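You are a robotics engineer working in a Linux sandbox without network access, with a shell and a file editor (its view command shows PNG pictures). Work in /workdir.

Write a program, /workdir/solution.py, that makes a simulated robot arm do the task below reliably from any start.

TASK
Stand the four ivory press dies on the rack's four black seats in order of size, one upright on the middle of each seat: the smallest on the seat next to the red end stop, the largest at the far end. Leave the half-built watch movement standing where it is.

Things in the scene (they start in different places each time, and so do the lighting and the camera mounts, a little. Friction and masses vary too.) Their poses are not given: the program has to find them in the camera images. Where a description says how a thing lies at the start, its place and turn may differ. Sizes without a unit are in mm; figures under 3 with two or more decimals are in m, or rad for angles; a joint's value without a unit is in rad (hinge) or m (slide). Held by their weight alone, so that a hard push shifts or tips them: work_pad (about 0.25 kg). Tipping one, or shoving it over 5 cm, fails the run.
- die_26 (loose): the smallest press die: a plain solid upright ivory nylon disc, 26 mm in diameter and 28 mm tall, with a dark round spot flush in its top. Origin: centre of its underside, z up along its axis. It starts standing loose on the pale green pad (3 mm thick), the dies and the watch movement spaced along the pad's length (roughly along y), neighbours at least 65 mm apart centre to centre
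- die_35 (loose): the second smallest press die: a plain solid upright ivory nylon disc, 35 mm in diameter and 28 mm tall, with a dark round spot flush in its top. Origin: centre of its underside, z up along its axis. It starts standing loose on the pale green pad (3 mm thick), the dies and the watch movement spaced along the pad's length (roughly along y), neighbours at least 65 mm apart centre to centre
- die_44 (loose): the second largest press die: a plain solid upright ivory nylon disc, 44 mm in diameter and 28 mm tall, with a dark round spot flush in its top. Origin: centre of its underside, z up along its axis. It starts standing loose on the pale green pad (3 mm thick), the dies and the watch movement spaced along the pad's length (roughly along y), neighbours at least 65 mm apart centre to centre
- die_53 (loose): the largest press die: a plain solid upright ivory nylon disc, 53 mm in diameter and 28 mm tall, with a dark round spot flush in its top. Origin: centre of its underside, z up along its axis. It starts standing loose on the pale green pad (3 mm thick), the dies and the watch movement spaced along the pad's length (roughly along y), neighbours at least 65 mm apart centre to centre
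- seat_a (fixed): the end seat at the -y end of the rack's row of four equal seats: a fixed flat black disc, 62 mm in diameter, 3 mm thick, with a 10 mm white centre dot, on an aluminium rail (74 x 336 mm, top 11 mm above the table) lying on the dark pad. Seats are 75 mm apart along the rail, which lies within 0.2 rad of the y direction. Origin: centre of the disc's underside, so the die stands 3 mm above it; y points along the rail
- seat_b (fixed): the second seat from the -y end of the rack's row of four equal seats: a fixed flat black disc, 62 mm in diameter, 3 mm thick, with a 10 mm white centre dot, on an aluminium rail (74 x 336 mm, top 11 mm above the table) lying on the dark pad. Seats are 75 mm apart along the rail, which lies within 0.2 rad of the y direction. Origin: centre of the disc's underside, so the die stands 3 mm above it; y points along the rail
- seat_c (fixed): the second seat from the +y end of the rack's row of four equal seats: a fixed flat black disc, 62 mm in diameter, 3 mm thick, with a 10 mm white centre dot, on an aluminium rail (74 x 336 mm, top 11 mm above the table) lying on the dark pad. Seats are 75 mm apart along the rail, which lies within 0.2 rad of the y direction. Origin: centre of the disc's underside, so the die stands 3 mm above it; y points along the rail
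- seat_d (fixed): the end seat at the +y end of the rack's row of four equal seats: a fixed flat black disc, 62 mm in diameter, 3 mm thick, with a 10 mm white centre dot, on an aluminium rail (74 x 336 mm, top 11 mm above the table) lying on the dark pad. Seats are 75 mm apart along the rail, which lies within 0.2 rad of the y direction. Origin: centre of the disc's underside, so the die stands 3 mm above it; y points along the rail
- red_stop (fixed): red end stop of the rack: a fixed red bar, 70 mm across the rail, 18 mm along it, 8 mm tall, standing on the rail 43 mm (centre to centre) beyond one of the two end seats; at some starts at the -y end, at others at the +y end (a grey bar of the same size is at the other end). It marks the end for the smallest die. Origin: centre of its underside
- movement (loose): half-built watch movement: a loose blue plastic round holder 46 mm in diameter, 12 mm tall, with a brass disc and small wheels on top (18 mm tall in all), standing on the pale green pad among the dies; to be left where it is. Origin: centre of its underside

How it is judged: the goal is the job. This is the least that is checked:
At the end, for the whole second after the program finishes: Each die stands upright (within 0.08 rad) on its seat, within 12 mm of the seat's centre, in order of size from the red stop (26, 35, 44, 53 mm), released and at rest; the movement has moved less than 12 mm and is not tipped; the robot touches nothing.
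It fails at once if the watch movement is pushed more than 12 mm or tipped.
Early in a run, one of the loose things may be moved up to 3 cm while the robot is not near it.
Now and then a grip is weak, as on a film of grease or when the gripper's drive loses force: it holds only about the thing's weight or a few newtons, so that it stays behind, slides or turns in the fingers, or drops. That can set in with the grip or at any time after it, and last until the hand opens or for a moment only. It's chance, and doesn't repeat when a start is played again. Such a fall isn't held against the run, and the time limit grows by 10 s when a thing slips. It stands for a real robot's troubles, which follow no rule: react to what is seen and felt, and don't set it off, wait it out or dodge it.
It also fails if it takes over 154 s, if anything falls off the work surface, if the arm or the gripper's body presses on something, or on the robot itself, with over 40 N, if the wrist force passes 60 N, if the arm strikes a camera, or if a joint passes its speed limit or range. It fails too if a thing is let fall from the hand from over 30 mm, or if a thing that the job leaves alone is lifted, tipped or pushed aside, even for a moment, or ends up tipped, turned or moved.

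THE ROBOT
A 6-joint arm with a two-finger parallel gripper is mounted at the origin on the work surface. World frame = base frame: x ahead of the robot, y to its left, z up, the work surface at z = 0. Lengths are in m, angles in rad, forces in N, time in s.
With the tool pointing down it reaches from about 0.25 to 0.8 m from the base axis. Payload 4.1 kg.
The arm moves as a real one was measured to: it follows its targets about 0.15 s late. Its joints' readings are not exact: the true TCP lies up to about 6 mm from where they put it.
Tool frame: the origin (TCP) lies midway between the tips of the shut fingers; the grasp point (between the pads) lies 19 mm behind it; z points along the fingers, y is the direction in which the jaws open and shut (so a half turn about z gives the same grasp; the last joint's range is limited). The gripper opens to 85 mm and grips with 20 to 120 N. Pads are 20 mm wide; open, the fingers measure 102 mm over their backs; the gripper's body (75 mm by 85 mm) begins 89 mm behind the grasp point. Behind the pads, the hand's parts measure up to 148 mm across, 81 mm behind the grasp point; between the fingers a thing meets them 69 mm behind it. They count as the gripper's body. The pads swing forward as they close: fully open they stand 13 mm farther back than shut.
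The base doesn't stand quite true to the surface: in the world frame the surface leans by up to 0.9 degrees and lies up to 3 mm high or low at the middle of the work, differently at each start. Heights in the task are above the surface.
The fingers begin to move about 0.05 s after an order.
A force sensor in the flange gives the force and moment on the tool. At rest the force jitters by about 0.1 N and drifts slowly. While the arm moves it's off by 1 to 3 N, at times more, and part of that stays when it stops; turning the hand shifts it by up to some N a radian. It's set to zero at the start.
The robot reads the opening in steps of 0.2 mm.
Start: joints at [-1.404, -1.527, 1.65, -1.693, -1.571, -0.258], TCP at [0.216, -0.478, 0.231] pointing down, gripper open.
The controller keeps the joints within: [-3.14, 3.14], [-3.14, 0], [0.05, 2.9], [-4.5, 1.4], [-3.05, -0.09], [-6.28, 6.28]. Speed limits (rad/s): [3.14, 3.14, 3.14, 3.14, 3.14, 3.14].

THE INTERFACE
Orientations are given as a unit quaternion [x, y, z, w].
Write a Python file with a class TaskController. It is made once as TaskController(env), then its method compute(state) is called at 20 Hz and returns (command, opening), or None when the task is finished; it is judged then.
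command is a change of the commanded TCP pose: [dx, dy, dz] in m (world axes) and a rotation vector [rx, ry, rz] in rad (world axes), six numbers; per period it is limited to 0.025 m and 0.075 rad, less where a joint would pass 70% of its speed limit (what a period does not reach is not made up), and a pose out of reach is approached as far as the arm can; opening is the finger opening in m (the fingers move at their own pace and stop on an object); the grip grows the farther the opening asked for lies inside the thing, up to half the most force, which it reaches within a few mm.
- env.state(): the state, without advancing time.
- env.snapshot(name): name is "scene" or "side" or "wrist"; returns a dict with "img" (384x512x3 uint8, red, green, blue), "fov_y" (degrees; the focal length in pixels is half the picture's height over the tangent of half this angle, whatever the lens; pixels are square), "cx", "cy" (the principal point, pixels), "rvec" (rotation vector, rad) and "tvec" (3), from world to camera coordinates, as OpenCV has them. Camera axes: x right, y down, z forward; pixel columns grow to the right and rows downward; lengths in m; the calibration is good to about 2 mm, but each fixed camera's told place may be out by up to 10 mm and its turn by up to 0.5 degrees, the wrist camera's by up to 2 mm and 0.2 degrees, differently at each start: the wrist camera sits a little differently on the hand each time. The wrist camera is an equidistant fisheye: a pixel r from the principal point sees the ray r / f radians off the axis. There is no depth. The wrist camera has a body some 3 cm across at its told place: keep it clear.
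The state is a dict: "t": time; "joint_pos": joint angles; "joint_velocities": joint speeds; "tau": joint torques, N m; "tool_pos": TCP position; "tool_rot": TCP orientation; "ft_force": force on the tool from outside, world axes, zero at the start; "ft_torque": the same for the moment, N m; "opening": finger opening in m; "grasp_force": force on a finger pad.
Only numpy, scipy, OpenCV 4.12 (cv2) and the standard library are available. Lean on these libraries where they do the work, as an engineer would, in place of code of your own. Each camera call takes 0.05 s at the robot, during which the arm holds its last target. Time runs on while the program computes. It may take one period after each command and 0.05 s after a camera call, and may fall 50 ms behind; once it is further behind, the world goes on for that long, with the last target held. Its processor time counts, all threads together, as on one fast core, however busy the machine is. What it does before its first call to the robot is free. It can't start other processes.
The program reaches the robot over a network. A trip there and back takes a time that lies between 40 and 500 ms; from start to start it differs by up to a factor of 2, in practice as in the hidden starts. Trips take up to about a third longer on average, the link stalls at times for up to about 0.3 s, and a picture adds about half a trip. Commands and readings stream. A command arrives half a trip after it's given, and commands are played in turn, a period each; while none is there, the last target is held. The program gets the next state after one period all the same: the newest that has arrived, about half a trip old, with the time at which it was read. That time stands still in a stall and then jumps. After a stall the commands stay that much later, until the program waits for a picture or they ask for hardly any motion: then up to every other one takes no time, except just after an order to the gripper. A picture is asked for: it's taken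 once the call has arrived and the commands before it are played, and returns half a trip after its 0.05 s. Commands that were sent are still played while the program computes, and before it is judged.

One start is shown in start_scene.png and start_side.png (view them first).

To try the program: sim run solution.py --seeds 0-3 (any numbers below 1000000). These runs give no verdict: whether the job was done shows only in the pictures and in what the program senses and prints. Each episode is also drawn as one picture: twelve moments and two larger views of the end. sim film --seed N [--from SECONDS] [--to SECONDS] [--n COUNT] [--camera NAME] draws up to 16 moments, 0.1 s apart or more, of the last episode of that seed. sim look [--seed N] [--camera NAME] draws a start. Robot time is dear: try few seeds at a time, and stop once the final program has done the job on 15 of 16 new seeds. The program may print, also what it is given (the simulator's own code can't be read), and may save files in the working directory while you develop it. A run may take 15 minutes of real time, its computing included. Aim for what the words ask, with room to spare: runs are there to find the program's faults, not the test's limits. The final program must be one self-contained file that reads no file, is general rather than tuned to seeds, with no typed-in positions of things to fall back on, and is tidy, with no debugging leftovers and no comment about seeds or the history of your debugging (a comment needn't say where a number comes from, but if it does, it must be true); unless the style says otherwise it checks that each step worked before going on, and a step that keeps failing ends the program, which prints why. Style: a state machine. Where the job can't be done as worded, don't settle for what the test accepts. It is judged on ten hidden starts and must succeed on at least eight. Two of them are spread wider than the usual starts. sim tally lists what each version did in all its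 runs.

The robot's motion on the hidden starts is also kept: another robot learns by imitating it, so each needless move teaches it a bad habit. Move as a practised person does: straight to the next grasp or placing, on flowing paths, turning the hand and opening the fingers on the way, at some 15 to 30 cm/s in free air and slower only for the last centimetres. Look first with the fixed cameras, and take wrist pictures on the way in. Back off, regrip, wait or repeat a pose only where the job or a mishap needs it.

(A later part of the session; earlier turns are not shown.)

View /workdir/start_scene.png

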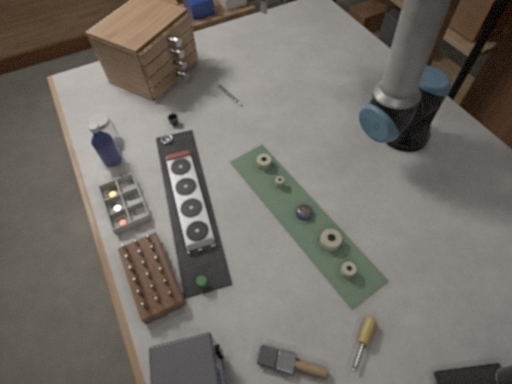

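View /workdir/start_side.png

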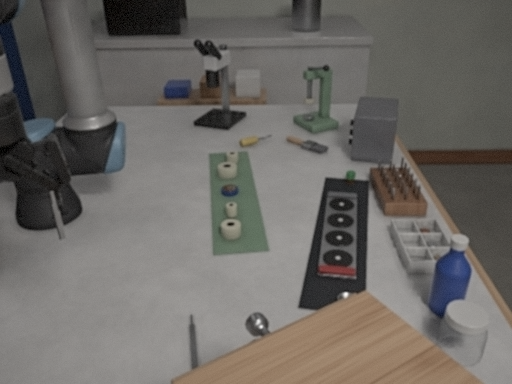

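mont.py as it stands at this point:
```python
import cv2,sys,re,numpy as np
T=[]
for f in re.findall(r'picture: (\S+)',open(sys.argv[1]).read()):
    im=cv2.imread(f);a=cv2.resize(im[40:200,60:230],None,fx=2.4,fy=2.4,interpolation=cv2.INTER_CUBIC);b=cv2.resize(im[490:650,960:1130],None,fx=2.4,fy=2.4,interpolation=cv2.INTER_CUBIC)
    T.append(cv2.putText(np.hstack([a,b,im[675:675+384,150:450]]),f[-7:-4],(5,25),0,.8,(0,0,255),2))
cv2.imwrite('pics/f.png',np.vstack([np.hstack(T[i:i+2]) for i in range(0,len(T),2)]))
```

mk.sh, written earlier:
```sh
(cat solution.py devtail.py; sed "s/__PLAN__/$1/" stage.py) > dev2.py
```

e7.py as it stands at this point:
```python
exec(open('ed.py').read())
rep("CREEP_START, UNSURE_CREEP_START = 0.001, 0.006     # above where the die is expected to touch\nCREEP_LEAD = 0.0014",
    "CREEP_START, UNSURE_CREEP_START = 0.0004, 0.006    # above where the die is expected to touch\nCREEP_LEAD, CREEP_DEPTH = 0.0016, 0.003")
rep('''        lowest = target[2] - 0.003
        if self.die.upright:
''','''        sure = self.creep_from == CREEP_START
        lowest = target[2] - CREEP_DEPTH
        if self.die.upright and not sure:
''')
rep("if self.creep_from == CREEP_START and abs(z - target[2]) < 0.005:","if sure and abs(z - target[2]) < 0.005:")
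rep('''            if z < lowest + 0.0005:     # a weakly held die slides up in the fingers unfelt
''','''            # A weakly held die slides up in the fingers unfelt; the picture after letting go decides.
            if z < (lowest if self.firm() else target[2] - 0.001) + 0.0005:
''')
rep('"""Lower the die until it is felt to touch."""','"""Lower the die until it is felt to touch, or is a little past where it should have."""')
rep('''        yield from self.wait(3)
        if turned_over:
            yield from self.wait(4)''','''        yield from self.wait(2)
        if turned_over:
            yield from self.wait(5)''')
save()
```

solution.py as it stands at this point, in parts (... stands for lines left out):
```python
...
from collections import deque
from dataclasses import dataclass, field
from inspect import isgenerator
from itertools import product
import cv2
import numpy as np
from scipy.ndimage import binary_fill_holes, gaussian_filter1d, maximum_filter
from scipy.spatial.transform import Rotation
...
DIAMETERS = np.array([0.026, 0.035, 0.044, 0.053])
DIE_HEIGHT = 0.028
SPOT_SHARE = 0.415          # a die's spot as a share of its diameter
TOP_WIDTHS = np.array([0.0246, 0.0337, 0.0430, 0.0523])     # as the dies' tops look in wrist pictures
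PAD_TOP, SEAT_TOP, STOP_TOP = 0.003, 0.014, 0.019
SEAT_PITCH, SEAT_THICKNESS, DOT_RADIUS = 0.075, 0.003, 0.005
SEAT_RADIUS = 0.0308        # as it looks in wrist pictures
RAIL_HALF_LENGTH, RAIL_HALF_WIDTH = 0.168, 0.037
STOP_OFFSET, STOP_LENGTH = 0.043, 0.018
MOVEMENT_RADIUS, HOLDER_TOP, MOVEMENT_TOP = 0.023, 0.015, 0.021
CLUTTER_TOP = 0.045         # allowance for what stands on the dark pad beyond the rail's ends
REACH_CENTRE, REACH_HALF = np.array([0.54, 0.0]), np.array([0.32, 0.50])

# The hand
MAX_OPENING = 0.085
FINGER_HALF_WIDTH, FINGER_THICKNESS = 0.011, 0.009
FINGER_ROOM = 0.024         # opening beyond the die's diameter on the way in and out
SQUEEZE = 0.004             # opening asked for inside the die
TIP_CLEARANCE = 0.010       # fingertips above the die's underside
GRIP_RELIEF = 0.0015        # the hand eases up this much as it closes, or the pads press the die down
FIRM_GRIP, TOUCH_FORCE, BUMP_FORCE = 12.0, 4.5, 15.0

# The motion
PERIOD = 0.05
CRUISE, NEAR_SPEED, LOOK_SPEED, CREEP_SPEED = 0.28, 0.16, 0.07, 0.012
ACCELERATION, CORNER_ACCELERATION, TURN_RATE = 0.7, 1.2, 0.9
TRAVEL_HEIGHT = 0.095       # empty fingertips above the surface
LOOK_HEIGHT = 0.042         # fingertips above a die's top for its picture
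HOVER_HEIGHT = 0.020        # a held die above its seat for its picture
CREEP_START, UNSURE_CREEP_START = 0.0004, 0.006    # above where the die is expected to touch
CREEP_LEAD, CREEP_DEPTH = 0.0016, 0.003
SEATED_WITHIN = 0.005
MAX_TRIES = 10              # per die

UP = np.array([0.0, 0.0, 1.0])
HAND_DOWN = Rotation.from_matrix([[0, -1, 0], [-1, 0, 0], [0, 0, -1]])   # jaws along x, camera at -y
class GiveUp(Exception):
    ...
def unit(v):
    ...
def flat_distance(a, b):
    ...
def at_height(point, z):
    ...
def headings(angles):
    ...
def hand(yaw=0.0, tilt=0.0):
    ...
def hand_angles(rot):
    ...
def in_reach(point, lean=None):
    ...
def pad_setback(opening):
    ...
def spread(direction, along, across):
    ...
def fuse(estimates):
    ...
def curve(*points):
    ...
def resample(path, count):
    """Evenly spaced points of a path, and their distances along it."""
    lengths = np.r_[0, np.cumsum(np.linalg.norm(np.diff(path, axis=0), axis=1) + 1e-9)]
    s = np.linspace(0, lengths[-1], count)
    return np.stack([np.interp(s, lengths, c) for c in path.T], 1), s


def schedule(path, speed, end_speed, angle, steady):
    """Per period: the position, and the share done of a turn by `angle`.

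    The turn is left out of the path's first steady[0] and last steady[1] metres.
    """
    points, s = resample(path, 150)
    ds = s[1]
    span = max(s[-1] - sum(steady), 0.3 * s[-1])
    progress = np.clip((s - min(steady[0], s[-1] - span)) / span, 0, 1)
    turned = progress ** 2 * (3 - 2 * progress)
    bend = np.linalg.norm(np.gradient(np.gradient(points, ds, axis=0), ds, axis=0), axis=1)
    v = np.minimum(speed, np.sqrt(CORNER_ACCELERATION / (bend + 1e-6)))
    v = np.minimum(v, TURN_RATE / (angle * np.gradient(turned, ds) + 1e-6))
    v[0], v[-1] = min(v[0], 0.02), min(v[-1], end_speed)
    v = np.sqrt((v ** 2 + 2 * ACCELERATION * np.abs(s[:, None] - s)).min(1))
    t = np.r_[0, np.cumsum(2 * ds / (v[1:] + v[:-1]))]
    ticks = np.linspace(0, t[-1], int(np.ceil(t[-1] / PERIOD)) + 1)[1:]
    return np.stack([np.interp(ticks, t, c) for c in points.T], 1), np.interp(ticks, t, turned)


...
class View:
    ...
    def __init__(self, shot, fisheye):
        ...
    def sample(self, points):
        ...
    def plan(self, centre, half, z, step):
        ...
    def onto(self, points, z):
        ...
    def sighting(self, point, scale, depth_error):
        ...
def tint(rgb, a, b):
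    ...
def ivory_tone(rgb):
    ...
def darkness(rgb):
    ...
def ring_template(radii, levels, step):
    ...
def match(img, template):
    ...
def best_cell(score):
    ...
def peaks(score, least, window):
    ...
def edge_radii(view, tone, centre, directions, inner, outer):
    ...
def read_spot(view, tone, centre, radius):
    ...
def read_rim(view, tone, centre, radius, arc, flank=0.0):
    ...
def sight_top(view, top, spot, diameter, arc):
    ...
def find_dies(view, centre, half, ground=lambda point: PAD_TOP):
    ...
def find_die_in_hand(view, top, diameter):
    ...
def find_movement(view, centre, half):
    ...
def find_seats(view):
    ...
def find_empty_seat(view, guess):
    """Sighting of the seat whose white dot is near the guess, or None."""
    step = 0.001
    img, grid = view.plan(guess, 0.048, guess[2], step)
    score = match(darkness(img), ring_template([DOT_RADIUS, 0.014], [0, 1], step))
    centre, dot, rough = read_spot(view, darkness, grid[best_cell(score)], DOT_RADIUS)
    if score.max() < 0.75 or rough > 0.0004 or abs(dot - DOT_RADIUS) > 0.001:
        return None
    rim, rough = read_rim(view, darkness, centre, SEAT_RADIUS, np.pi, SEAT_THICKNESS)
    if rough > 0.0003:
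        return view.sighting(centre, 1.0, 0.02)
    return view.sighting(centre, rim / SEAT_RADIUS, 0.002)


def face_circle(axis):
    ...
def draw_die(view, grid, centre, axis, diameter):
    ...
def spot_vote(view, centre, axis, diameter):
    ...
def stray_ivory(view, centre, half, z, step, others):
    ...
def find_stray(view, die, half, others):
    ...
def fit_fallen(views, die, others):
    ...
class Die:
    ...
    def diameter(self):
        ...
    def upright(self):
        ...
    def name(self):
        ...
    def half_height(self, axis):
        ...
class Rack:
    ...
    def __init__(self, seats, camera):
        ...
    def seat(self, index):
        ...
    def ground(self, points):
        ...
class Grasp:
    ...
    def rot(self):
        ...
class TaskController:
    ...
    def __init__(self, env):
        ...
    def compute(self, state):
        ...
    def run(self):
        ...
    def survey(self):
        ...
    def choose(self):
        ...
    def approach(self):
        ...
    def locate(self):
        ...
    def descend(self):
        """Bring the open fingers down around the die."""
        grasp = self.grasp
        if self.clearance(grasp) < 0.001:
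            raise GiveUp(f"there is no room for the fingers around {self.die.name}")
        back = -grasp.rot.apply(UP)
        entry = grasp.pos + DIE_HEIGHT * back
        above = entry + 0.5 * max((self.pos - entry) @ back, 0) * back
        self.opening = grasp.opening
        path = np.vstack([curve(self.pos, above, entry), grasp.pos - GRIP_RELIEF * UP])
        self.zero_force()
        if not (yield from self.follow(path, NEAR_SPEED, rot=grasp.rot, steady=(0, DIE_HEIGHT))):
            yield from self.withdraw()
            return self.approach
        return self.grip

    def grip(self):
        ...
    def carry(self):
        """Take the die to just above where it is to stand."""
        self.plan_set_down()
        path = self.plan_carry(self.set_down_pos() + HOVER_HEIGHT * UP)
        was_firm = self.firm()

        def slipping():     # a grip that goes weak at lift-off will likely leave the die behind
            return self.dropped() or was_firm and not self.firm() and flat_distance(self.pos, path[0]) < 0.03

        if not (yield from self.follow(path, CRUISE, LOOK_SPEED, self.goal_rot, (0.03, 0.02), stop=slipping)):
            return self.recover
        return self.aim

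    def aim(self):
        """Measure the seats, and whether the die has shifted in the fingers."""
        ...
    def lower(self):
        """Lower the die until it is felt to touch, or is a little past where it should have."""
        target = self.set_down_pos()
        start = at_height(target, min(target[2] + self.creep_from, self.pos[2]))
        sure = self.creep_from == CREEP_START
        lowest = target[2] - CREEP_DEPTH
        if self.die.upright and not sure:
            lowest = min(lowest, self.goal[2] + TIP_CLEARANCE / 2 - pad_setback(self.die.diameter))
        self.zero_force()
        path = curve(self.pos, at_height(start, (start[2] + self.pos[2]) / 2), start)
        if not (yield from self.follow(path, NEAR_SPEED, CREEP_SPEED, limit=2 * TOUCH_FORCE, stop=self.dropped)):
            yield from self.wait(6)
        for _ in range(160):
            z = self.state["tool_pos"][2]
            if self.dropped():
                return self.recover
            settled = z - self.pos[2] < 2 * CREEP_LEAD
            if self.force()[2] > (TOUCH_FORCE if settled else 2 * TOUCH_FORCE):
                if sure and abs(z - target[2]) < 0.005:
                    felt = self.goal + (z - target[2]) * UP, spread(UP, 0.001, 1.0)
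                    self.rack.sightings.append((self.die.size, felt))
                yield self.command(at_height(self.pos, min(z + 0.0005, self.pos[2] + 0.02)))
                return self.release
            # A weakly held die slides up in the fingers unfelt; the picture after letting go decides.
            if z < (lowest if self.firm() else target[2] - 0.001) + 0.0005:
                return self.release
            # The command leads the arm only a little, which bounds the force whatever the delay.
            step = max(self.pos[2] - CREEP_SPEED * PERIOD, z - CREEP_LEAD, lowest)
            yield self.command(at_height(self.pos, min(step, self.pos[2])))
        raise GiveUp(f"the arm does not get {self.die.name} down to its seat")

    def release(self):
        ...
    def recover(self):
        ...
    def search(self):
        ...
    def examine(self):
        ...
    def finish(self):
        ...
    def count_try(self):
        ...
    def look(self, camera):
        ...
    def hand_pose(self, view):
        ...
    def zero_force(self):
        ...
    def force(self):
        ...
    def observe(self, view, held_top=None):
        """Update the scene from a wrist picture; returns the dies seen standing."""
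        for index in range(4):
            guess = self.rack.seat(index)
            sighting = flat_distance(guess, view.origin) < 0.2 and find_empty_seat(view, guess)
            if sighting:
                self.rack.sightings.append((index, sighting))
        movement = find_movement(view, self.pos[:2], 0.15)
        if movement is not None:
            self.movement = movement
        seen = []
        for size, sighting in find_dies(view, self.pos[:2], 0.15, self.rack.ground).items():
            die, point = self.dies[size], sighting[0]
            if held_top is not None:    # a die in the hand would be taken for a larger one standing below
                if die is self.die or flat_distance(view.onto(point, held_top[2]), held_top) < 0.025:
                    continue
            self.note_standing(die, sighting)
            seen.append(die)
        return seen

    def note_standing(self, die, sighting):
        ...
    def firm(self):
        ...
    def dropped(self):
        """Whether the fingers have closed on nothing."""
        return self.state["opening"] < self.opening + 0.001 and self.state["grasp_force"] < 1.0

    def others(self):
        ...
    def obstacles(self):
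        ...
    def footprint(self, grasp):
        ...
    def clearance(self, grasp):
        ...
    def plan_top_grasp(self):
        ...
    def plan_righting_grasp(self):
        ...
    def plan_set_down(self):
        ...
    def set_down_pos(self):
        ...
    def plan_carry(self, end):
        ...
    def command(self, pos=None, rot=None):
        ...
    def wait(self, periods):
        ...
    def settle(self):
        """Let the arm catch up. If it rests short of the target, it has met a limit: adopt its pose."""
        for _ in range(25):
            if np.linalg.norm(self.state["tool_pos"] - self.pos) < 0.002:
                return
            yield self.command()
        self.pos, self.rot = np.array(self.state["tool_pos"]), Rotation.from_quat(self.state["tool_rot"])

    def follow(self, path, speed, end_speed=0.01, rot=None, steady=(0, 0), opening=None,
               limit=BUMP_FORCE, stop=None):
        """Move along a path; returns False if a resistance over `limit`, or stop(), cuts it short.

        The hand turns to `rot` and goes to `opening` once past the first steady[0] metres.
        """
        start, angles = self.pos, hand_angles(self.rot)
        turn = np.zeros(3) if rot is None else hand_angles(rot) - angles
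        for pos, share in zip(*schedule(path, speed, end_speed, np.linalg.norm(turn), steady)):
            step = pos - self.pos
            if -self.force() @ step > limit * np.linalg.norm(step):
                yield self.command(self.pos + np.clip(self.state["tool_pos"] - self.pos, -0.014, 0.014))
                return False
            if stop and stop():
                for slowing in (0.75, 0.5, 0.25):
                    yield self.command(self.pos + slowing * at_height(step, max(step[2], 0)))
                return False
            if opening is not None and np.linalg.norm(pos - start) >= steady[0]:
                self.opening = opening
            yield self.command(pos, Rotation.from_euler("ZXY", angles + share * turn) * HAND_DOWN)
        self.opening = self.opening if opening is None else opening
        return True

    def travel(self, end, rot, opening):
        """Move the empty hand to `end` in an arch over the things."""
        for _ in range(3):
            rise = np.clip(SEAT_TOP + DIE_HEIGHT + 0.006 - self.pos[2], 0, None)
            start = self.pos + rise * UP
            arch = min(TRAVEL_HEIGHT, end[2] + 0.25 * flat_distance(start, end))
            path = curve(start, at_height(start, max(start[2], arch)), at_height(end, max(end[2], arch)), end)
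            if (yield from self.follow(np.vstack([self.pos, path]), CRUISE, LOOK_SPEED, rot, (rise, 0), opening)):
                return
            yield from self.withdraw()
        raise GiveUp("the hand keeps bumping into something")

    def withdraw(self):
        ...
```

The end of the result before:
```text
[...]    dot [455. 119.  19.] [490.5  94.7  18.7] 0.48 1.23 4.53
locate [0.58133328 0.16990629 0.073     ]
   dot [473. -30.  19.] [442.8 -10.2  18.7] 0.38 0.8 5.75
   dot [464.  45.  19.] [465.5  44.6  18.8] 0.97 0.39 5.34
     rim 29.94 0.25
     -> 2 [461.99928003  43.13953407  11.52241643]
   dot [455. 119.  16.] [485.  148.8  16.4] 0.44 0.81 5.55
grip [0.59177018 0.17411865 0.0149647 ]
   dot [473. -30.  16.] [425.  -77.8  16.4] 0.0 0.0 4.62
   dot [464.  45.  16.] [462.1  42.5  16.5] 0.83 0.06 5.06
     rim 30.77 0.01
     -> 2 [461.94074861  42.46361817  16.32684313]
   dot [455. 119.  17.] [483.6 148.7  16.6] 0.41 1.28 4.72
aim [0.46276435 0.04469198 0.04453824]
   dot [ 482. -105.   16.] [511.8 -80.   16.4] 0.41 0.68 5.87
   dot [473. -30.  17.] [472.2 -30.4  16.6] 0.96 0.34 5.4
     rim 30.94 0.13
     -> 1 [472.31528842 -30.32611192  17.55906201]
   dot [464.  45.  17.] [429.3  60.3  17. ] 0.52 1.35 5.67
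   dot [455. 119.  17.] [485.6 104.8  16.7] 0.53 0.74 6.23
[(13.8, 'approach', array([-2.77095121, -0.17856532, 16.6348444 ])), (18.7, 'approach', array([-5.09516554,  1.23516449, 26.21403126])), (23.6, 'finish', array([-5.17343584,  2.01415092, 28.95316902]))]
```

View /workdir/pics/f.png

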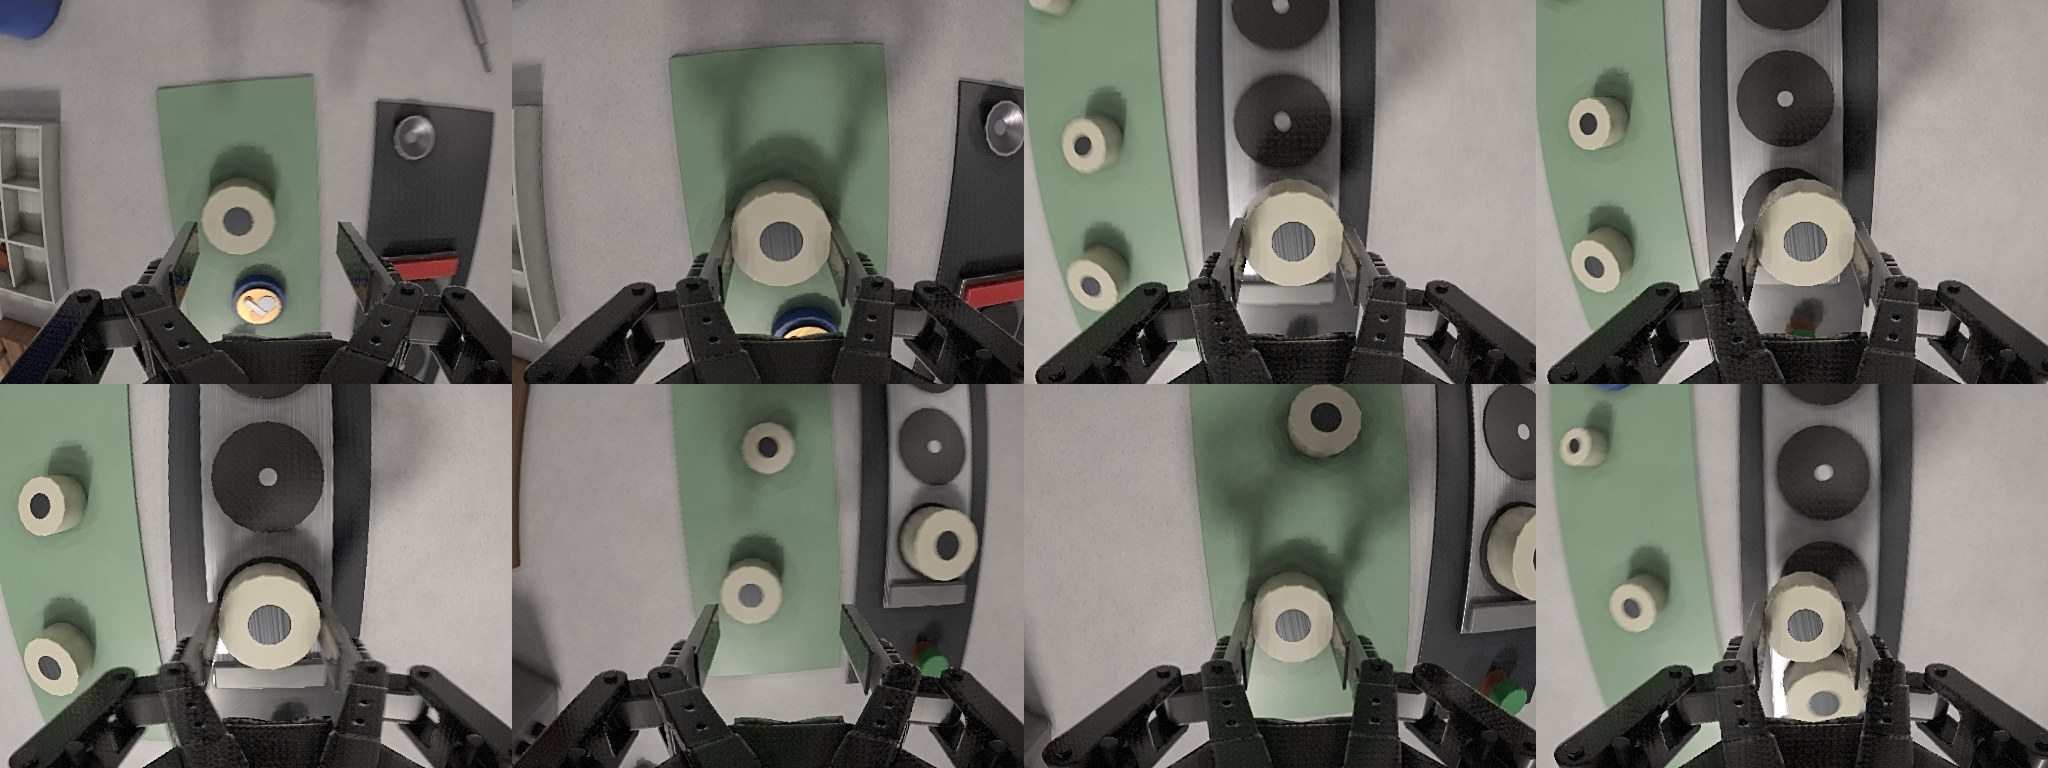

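```bash
cd /workdir; cat > e8.py <<'E'
exec(open('ed.py').read())
rep("CRUISE, NEAR_SPEED, LOOK_SPEED, CREEP_SPEED = 0.28, 0.16, 0.07, 0.012","CRUISE, NEAR_SPEED, LOOK_SPEED, CREEP_SPEED = 0.28, 0.16, 0.03, 0.012")
rep("TRAVEL_HEIGHT = 0.095 ","LOOK_EASING = 0.10          # s; the run-in to a picture tapers off, or the lagging arm blurs it\nTRAVEL_HEIGHT = 0.095 ")
rep("    v[0], v[-1] = min(v[0], 0.02), min(v[-1], end_speed)\n","    v[0], v[-1] = min(v[0], 0.02), min(v[-1], end_speed)\n    if end_speed == LOOK_SPEED:\n        v = np.minimum(v, end_speed + (s[-1] - s) / (2 * LOOK_EASING))\n")
s=s.replace("LOOK_EASING = 0.10          # s;","LOOK_EASING = 0.17          # s;").replace("(2 * LOOK_EASING)","LOOK_EASING")
rep("SQUEEZE = 0.004             # opening asked for inside the die\n","SQUEEZE = 0.004             # opening asked for inside the die\nLIGHT_SQUEEZE = 0.0027      # for setting down: a die that touches early slides before the force gets high\n")
rep("FIRM_GRIP, TOUCH_FORCE, BUMP_FORCE = 12.0,","FIRM_GRIP, TOUCH_FORCE, BUMP_FORCE = 9.0,")
rep("CREEP_START, UNSURE_CREEP_START = 0.0004, 0.006    #","CREEP_START, UNSURE_CREEP_START = 0.0008, 0.006    #")
rep("        self.zero_force()\n        path = curve(self.pos, at_height(start","        if self.die.upright:\n            self.opening = self.die.diameter - LIGHT_SQUEEZE\n        self.zero_force()\n        path = curve(self.pos, at_height(start")
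rep('return self.state["opening"] < self.opening + 0.001 and self.state["grasp_force"] < 1.0','return self.state["opening"] < self.die.diameter - 0.0024 and self.state["grasp_force"] < 0.3')
rep('''                self.rack.sightings.append((index, sighting))
''','''                aside = (guess - view.origin) @ self.rack.across      # oblique sightings count for less
                self.rack.sightings.append((index, (sighting[0], sighting[1] + (0.03 * aside) ** 2 * np.eye(3))))
''')
rep("score.max() < 0.75 or rough > 0.0004 or","score.max() < 0.75 or rough > 0.0006 or")
save()
E
python3 e8.py; cat solution.py devtail.py > dev.py; sim run dev.py --seeds 212 | grep -v drawn
(cat dev.py; cat <<'E'

_D2=TaskController
class TaskController(_D2):
    def lower(s):
        s.goal=s.goal-.007*UP
        return (yield from super().lower())
E
) > dev2.py; sim run dev2.py --seeds 212,202 | grep -v drawn
```

```text
seed 212: ran (26.78 s, 0.09 s of it while the program computed)
  peaks (forces smoothed over 0.04 s; joint_speed as a share of its limit): {'wrist_N': 19.61, 'joint_speed': 0.25}
  printed:
    die 3 contact-expected -2.0 hang 5.7 seat 17.7 grip 34 miss [-0.3  0. ] True
    die 2 contact-expected -0.8 hang 8.0 seat 17.0 grip 32 miss [ 0.1 -0.4] True
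    die 1 contact-expected +1.5 hang 9.0 seat 17.2 grip 29 miss [-0.1  0.7] True
    die 0 contact-expected +2.2 hang 9.8 seat 17.8 grip 27 miss [ 0.2 -0.3] True
    All four dies stand on their seats
    data/r_1799215380081583674.pkl
    surv@0.0 choo@0.4 appr@0.4 loca@2.9 desc@3.1 grip@3.8 carr@4.3 aim@6.2 lowe@6.5 rele@8.0 choo@8.3 appr@8.3 loca@9.6 desc@9.8 grip@10.4 carr@10.9 aim@12.2 lowe@12.4 rele@13.7 choo@14.0 appr@14.0 loca@15.3 desc@15.5 grip@16.1 carr@16.8 aim@18.0 lowe@18.2 rele@19.1 choo@19.4 appr@19.4 loca@20.7 desc@21.0 grip@21.6 carr@22.1 aim@23.3 lowe@23.6 rele@24.2 choo@24.6 fini@24.6
1 run
seed 212: ran (25.05 s, 0.08 s of it while the program computed)
  peaks (forces smoothed over 0.04 s; joint_speed as a share of its limit): {'wrist_N': 46.98, 'joint_speed': 0.24}
  printed:
    die 3 contact-expected -2.6 hang 5.7 seat 10.6 grip 34 miss [ 0.4 -0. ] True
    die 2 contact-expected -1.6 hang 8.0 seat 9.7 grip 32 miss [ 0.5 -0.9] True
    die 1 contact-expected +1.0 hang 9.1 seat 9.8 grip 29 miss [-0.4  0.9] True
    die 0 contact-expected +1.2 hang 9.7 seat 10.5 grip 27 miss [-0.3  0.4] True
    All four dies stand on their seats
    data/r_1799215405307344307.pkl
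    surv@0.0 choo@0.4 appr@0.4 loca@2.9 desc@3.1 grip@3.8 carr@4.3 aim@6.2 lowe@6.5 rele@7.1 choo@7.5 appr@7.5 loca@8.8 desc@9.0 grip@9.6 carr@10.1 aim@11.4 lowe@11.7 rele@12.3 choo@12.6 appr@12.6 loca@13.8 desc@14.1 grip@14.7 carr@15.2 aim@16.4 lowe@16.8 rele@17.4 choo@17.8 appr@17.8 loca@19.1 desc@19.3 grip@19.9 carr@20.5 aim@21.7 lowe@21.9 rele@22.4 choo@22.9 fini@22.9
seed 202: ran (26.75 s, 0.09 s of it while the program computed)
  peaks (forces smoothed over 0.04 s; joint_speed as a share of its limit): {'wrist_N': 49.32, 'joint_speed': 0.31}
  printed:
    die 0 contact-expected +1.0 hang 10.2 seat 7.5 grip 27 miss [1.  0.1] True
    die 1 contact-expected +1.1 hang 9.6 seat 7.3 grip 28 miss [1.  0.9] True
    die 2 contact-expected -0.4 hang 8.6 seat 7.2 grip 31 miss [ 1.3 -0.3] True
    die 3 contact-expected -1.2 hang 7.1 seat 7.0 grip 32 miss [ 1.1 -0.7] True
    All four dies stand on their seats
    data/r_1799215402500964179.pkl
    surv@0.0 choo@0.4 appr@0.4 loca@3.8 desc@4.0 grip@4.6 carr@5.1 aim@6.7 lowe@7.0 rele@7.5 choo@7.8 appr@7.8 loca@9.3 desc@9.6 grip@10.2 carr@10.8 aim@12.2 lowe@12.5 rele@13.0 choo@13.3 appr@13.3 loca@14.9 desc@15.1 grip@15.7 carr@16.2 aim@17.9 lowe@18.1 rele@18.6 choo@19.0 appr@19.0 loca@20.4 desc@20.6 grip@21.3 carr@21.8 aim@23.2 lowe@23.6 rele@24.2 choo@24.5 fini@24.5
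2 run
```

```bash
cd /workdir; cat > e9.py <<'E'
exec(open('ed.py').read())
rep("def schedule(path, speed, end_speed, angle, steady):","def schedule(path, speed, for_picture, angle, steady):")
rep("    v[0], v[-1] = min(v[0], 0.02), min(v[-1], end_speed)\n    if end_speed == LOOK_SPEED:\n        v = np.minimum(v, end_speed + (s[-1] - s) / LOOK_EASING)\n",
    "    v[0] = min(v[0], 0.02)\n    if for_picture:\n        v = np.minimum(v, LOOK_SPEED + (s[-1] - s) / LOOK_EASING)\n    else:\n        v[-1] = min(v[-1], CREEP_SPEED)\n")
rep("def follow(self, path, speed, end_speed=0.01, rot=None, steady=(0, 0), opening=None,\n               limit=BUMP_FORCE, stop=None):","def follow(self, path, speed, rot=None, steady=(0, 0), opening=None,\n               for_picture=False, limit=BUMP_FORCE, stop=None):")
rep("schedule(path, speed, end_speed, np","schedule(path, speed, for_picture, np")
rep("self.follow(path, CRUISE, LOOK_SPEED, self.goal_rot, (0.03, 0.02), stop=slipping)","self.follow(path, CRUISE, self.goal_rot, (0.03, 0.02), for_picture=True, stop=slipping)")
rep("NEAR_SPEED, CREEP_SPEED, limit=","NEAR_SPEED, limit=")
rep("CRUISE, LOOK_SPEED, rot, (rise, 0), opening)","CRUISE, rot, (rise, 0), opening, for_picture=True)")
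save()
E
python3 e9.py; grep -n "end_speed" solution.py; awk 'length>120{print FNR}' solution.py; sh mk.sh "{1:('lie',0.4)}"; sim run dev2.py --seeds 13 | grep -v drawn; sim run solution.py --seeds 300-307 | tee run_a.txt | grep -v drawn; python3 mont.py run_a.txt
```

View /workdir/pics/f.png

```text
seed 13: ran (50.59 s, 0.28 s of it while the program computed)
  peaks (forces smoothed over 0.04 s; joint_speed as a share of its limit): {'wrist_N': 28.95, 'joint_speed': 0.35}
  printed:
    die 3 contact-expected -1.9 hang 6.9 seat 17.7 grip 32 miss [ 0.1 -0.2] True
    die 2 contact-expected -0.9 hang 9.0 seat 16.8 grip 30 miss [0.4 0.2] True
    STAGED lying 0.4
    Looking for the 35 mm die
    die 1 contact-expected +3.0 hang 12.0 seat 16.7 grip 26 miss [0. 0.] False
    die 0 contact-expected +2.0 hang 9.9 seat 16.9 grip 26 miss [0.3 0. ] True
    All four dies stand on their seats
    data/r_1799215463918500378.pkl
    surv@0.0 choo@0.6 appr@0.6 loca@3.9 desc@4.2 grip@4.8 carr@5.4 aim@6.8 lowe@7.3 rele@9.0 choo@9.4 appr@9.4 loca@10.9 desc@11.3 grip@11.9 carr@12.5 aim@13.8 lowe@14.4 rele@15.8 choo@16.2 appr@16.2 loca@17.8 desc@18.3 grip@18.9 carr@19.5 appr@27.7 loca@28.9 sear@29.3 exam@29.6 desc@33.9 grip@34.6 carr@35.2 aim@37.7 lowe@37.7 rele@39.6 appr@40.4 loca@41.5 choo@41.9 appr@41.9 loca@43.6 desc@43.9 grip@44.5 carr@45.1 aim@46.7 lowe@47.0 rele@47.8 choo@48.2 fini@48.2
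1 run
seed 300: ran (29.46 s, 0.1 s of it while the program computed)
  peaks (forces smoothed over 0.04 s; joint_speed as a share of its limit): {'wrist_N': 17.45, 'joint_speed': 0.27}
  printed:
    The 53 mm die has shifted in the fingers
    All four dies stand on their seats
seed 301: ran (30.32 s, 0.15 s of it while the program computed)
  peaks (forces smoothed over 0.04 s; joint_speed as a share of its limit): {'wrist_N': 19.59, 'joint_speed': 0.28}
  printed:
    All four dies stand on their seats
seed 302: ran (29.27 s, 0.1 s of it while the program computed)
  peaks (forces smoothed over 0.04 s; joint_speed as a share of its limit): {'wrist_N': 17.4, 'joint_speed': 0.31}
  printed:
    All four dies stand on their seats
seed 303: ran (29.37 s, 0.1 s of it while the program computed)
  peaks (forces smoothed over 0.04 s; joint_speed as a share of its limit): {'wrist_N': 22.74, 'joint_speed': 0.26}
  printed:
    All four dies stand on their seats
seed 304: ran (31.43 s, 0.08 s of it while the program computed)
  peaks (forces smoothed over 0.04 s; joint_speed as a share of its limit): {'wrist_N': 18.81, 'joint_speed': 0.26}
  printed:
    All four dies stand on their seats
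seed 305: ran (31.32 s, 0.16 s of it while the program computed)
  peaks (forces smoothed over 0.04 s; joint_speed as a share of its limit): {'wrist_N': 18.24, 'joint_speed': 0.28}
  printed:
    All four dies stand on their seats
seed 306: ran (29.18 s, 0.09 s of it while the program computed)
  peaks (forces smoothed over 0.04 s; joint_speed as a share of its limit): {'wrist_N': 20.8, 'joint_speed': 0.33}
  printed:
    All four dies stand on their seats
seed 307: ran (32.72 s, 0.09 s of it while the program computed)
  peaks (forces smoothed over 0.04 s; joint_speed as a share of its limit): {'wrist_N': 13.85, 'joint_speed': 0.35}
  printed:
    All four dies stand on their seats
8 run
```

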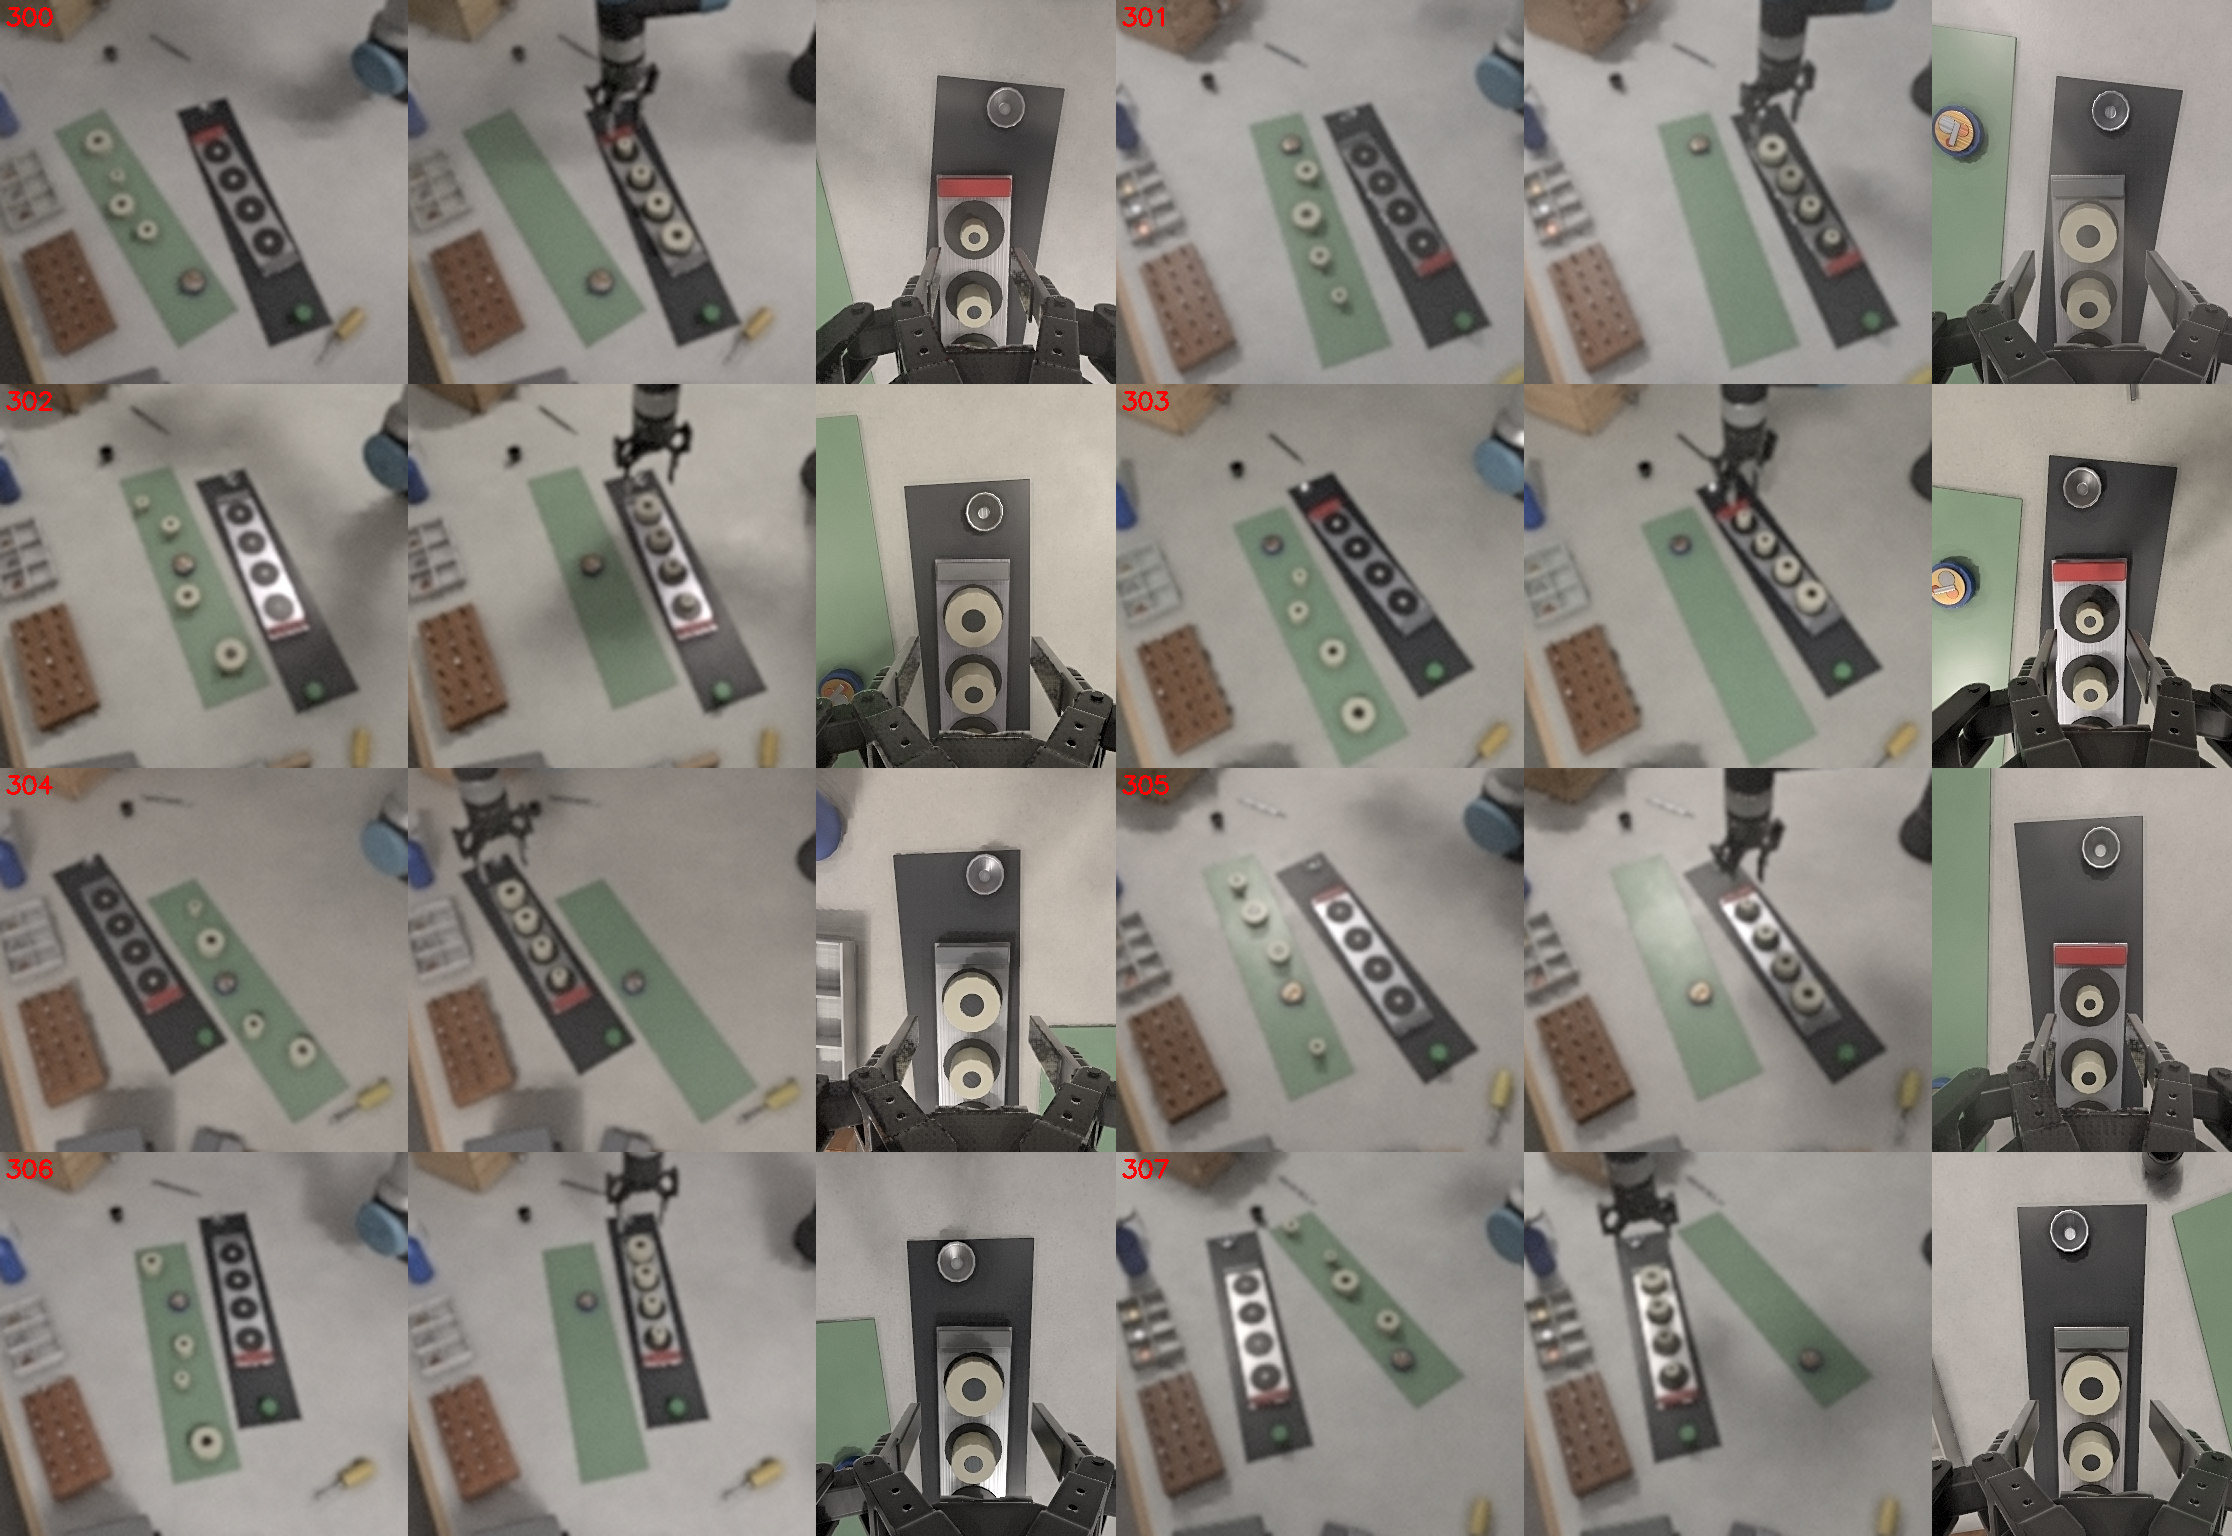

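```bash
cd /workdir; sim run solution.py --seeds 308-315 | tee run_b.txt | grep -v drawn; python3 mont.py run_b.txt; sim tally | tail -8; grep -n "open(\|pickle\|seed" solution.py
```

View /workdir/pics/f.png

```text
seed 308: ran (31.72 s, 0.1 s of it while the program computed)
  peaks (forces smoothed over 0.04 s; joint_speed as a share of its limit): {'wrist_N': 18.58, 'joint_speed': 0.26}
  printed:
    The 35 mm die has shifted in the fingers
    All four dies stand on their seats
seed 309: ran (31.09 s, 0.1 s of it while the program computed)
  peaks (forces smoothed over 0.04 s; joint_speed as a share of its limit): {'wrist_N': 16.59, 'joint_speed': 0.26}
  printed:
    All four dies stand on their seats
seed 310: ran (29.31 s, 0.11 s of it while the program computed)
  peaks (forces smoothed over 0.04 s; joint_speed as a share of its limit): {'wrist_N': 11.98, 'joint_speed': 0.26}
  printed:
    All four dies stand on their seats
seed 311: ran (27.52 s, 0.1 s of it while the program computed)
  peaks (forces smoothed over 0.04 s; joint_speed as a share of its limit): {'wrist_N': 6.94, 'joint_speed': 0.39}
  printed:
    All four dies stand on their seats
seed 312: ran (29.77 s, 0.09 s of it while the program computed)
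  peaks (forces smoothed over 0.04 s; joint_speed as a share of its limit): {'wrist_N': 10.44, 'joint_speed': 0.3}
  printed:
    All four dies stand on their seats
seed 313: ran (29.98 s, 0.15 s of it while the program computed)
  peaks (forces smoothed over 0.04 s; joint_speed as a share of its limit): {'wrist_N': 11.55, 'joint_speed': 0.33}
  printed:
    All four dies stand on their seats
seed 314: ran (30.1 s, 0.09 s of it while the program computed)
  peaks (forces smoothed over 0.04 s; joint_speed as a share of its limit): {'wrist_N': 28.47, 'joint_speed': 0.28}
  printed:
    The 35 mm die slipped out; going back for it
    All four dies stand on their seats
seed 315: ran (27.92 s, 0.1 s of it while the program computed)
  peaks (forces smoothed over 0.04 s; joint_speed as a share of its limit): {'wrist_N': 14.03, 'joint_speed': 0.26}
  printed:
    All four dies stand on their seats
8 run
version 8, probe.py: 32 runs, on seeds 100-131; peak wrist force 0 N, highest fall 0 mm, largest shift of a thing to be left alone 0 mm
version 9, dev.py: 4 runs, on seeds 11,102,106,111; peak wrist force 24 N, highest fall 0 mm, largest shift of a thing to be left alone 0 mm
version 10, solution.py: 16 runs, on seeds 200-215; peak wrist force 58 N, highest fall 0 mm, largest shift of a thing to be left alone 0 mm
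version 11, dev.py: 1 runs, on seeds 212; peak wrist force 29 N, highest fall 0 mm, largest shift of a thing to be left alone 0 mm
version 12, dev.py: 1 runs, on seeds 212; peak wrist force 20 N, highest fall 0 mm, largest shift of a thing to be left alone 0 mm
version 13, dev2.py: 2 runs, on seeds 202,212; peak wrist force 49 N, highest fall 0 mm, largest shift of a thing to be left alone 0 mm
version 14, dev2.py: 1 runs, on seeds 13; peak wrist force 29 N, highest fall 0 mm, largest shift of a thing to be left alone 0 mm
version 15, solution.py as it stands: 16 runs, on seeds 300-315; peak wrist force 28 N, highest fall 3 mm, largest shift of a thing to be left alone 0 mm
```

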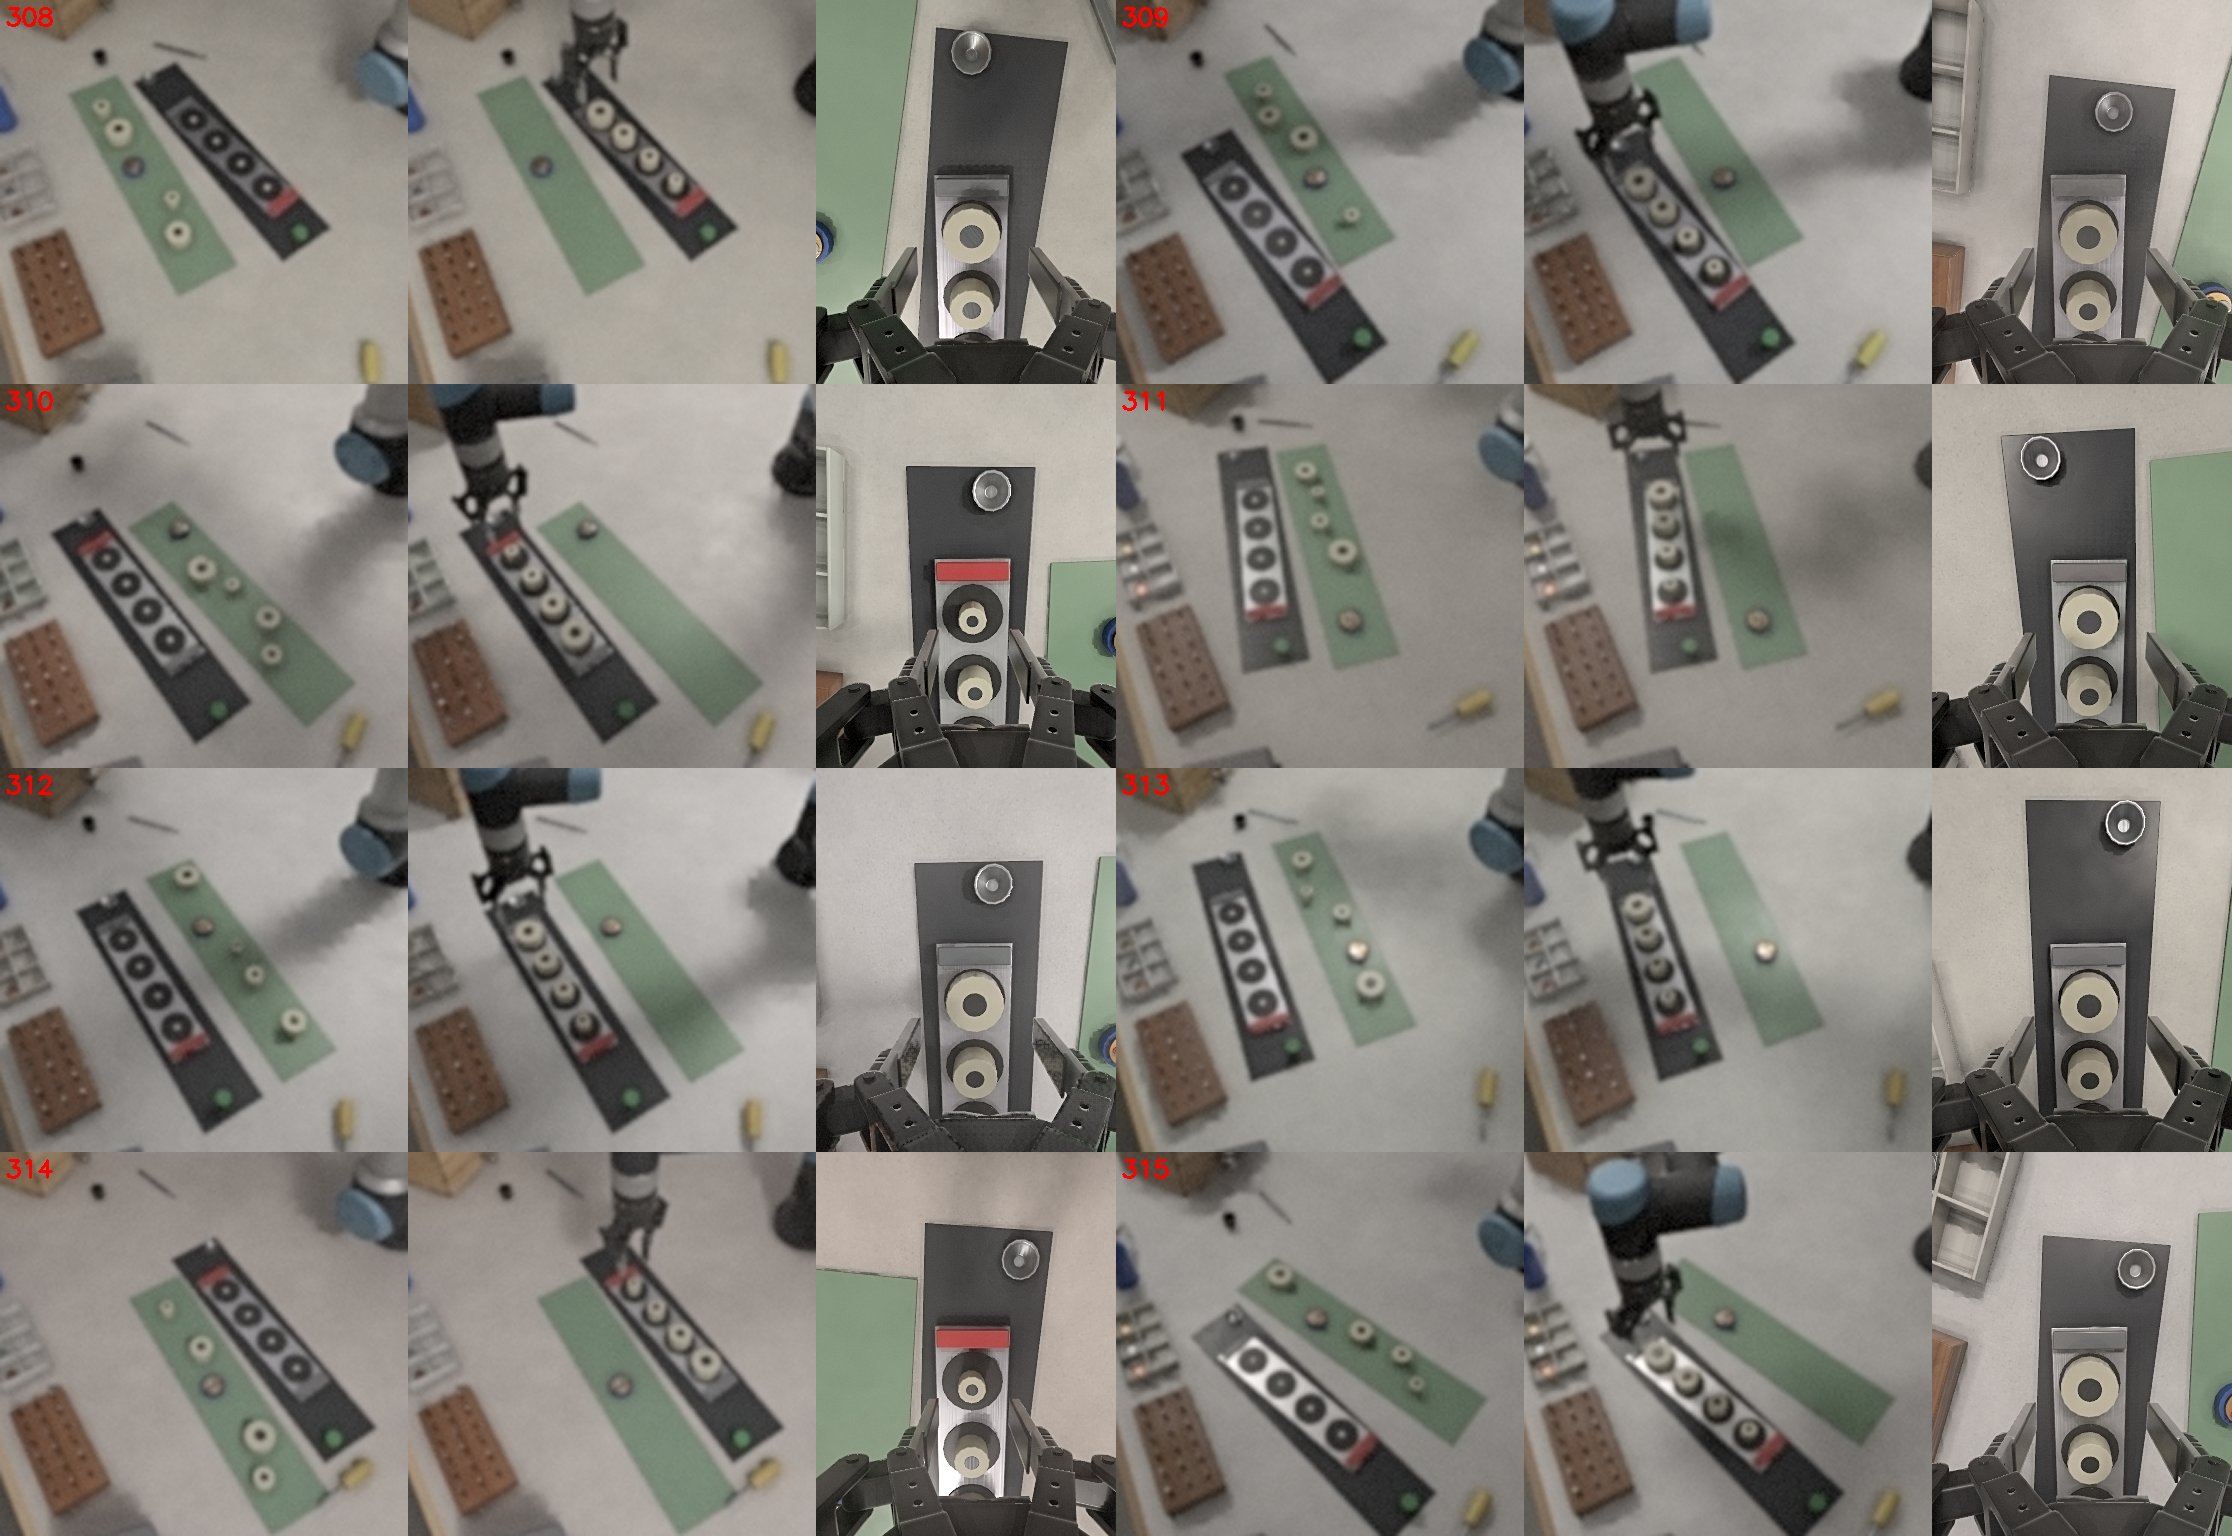

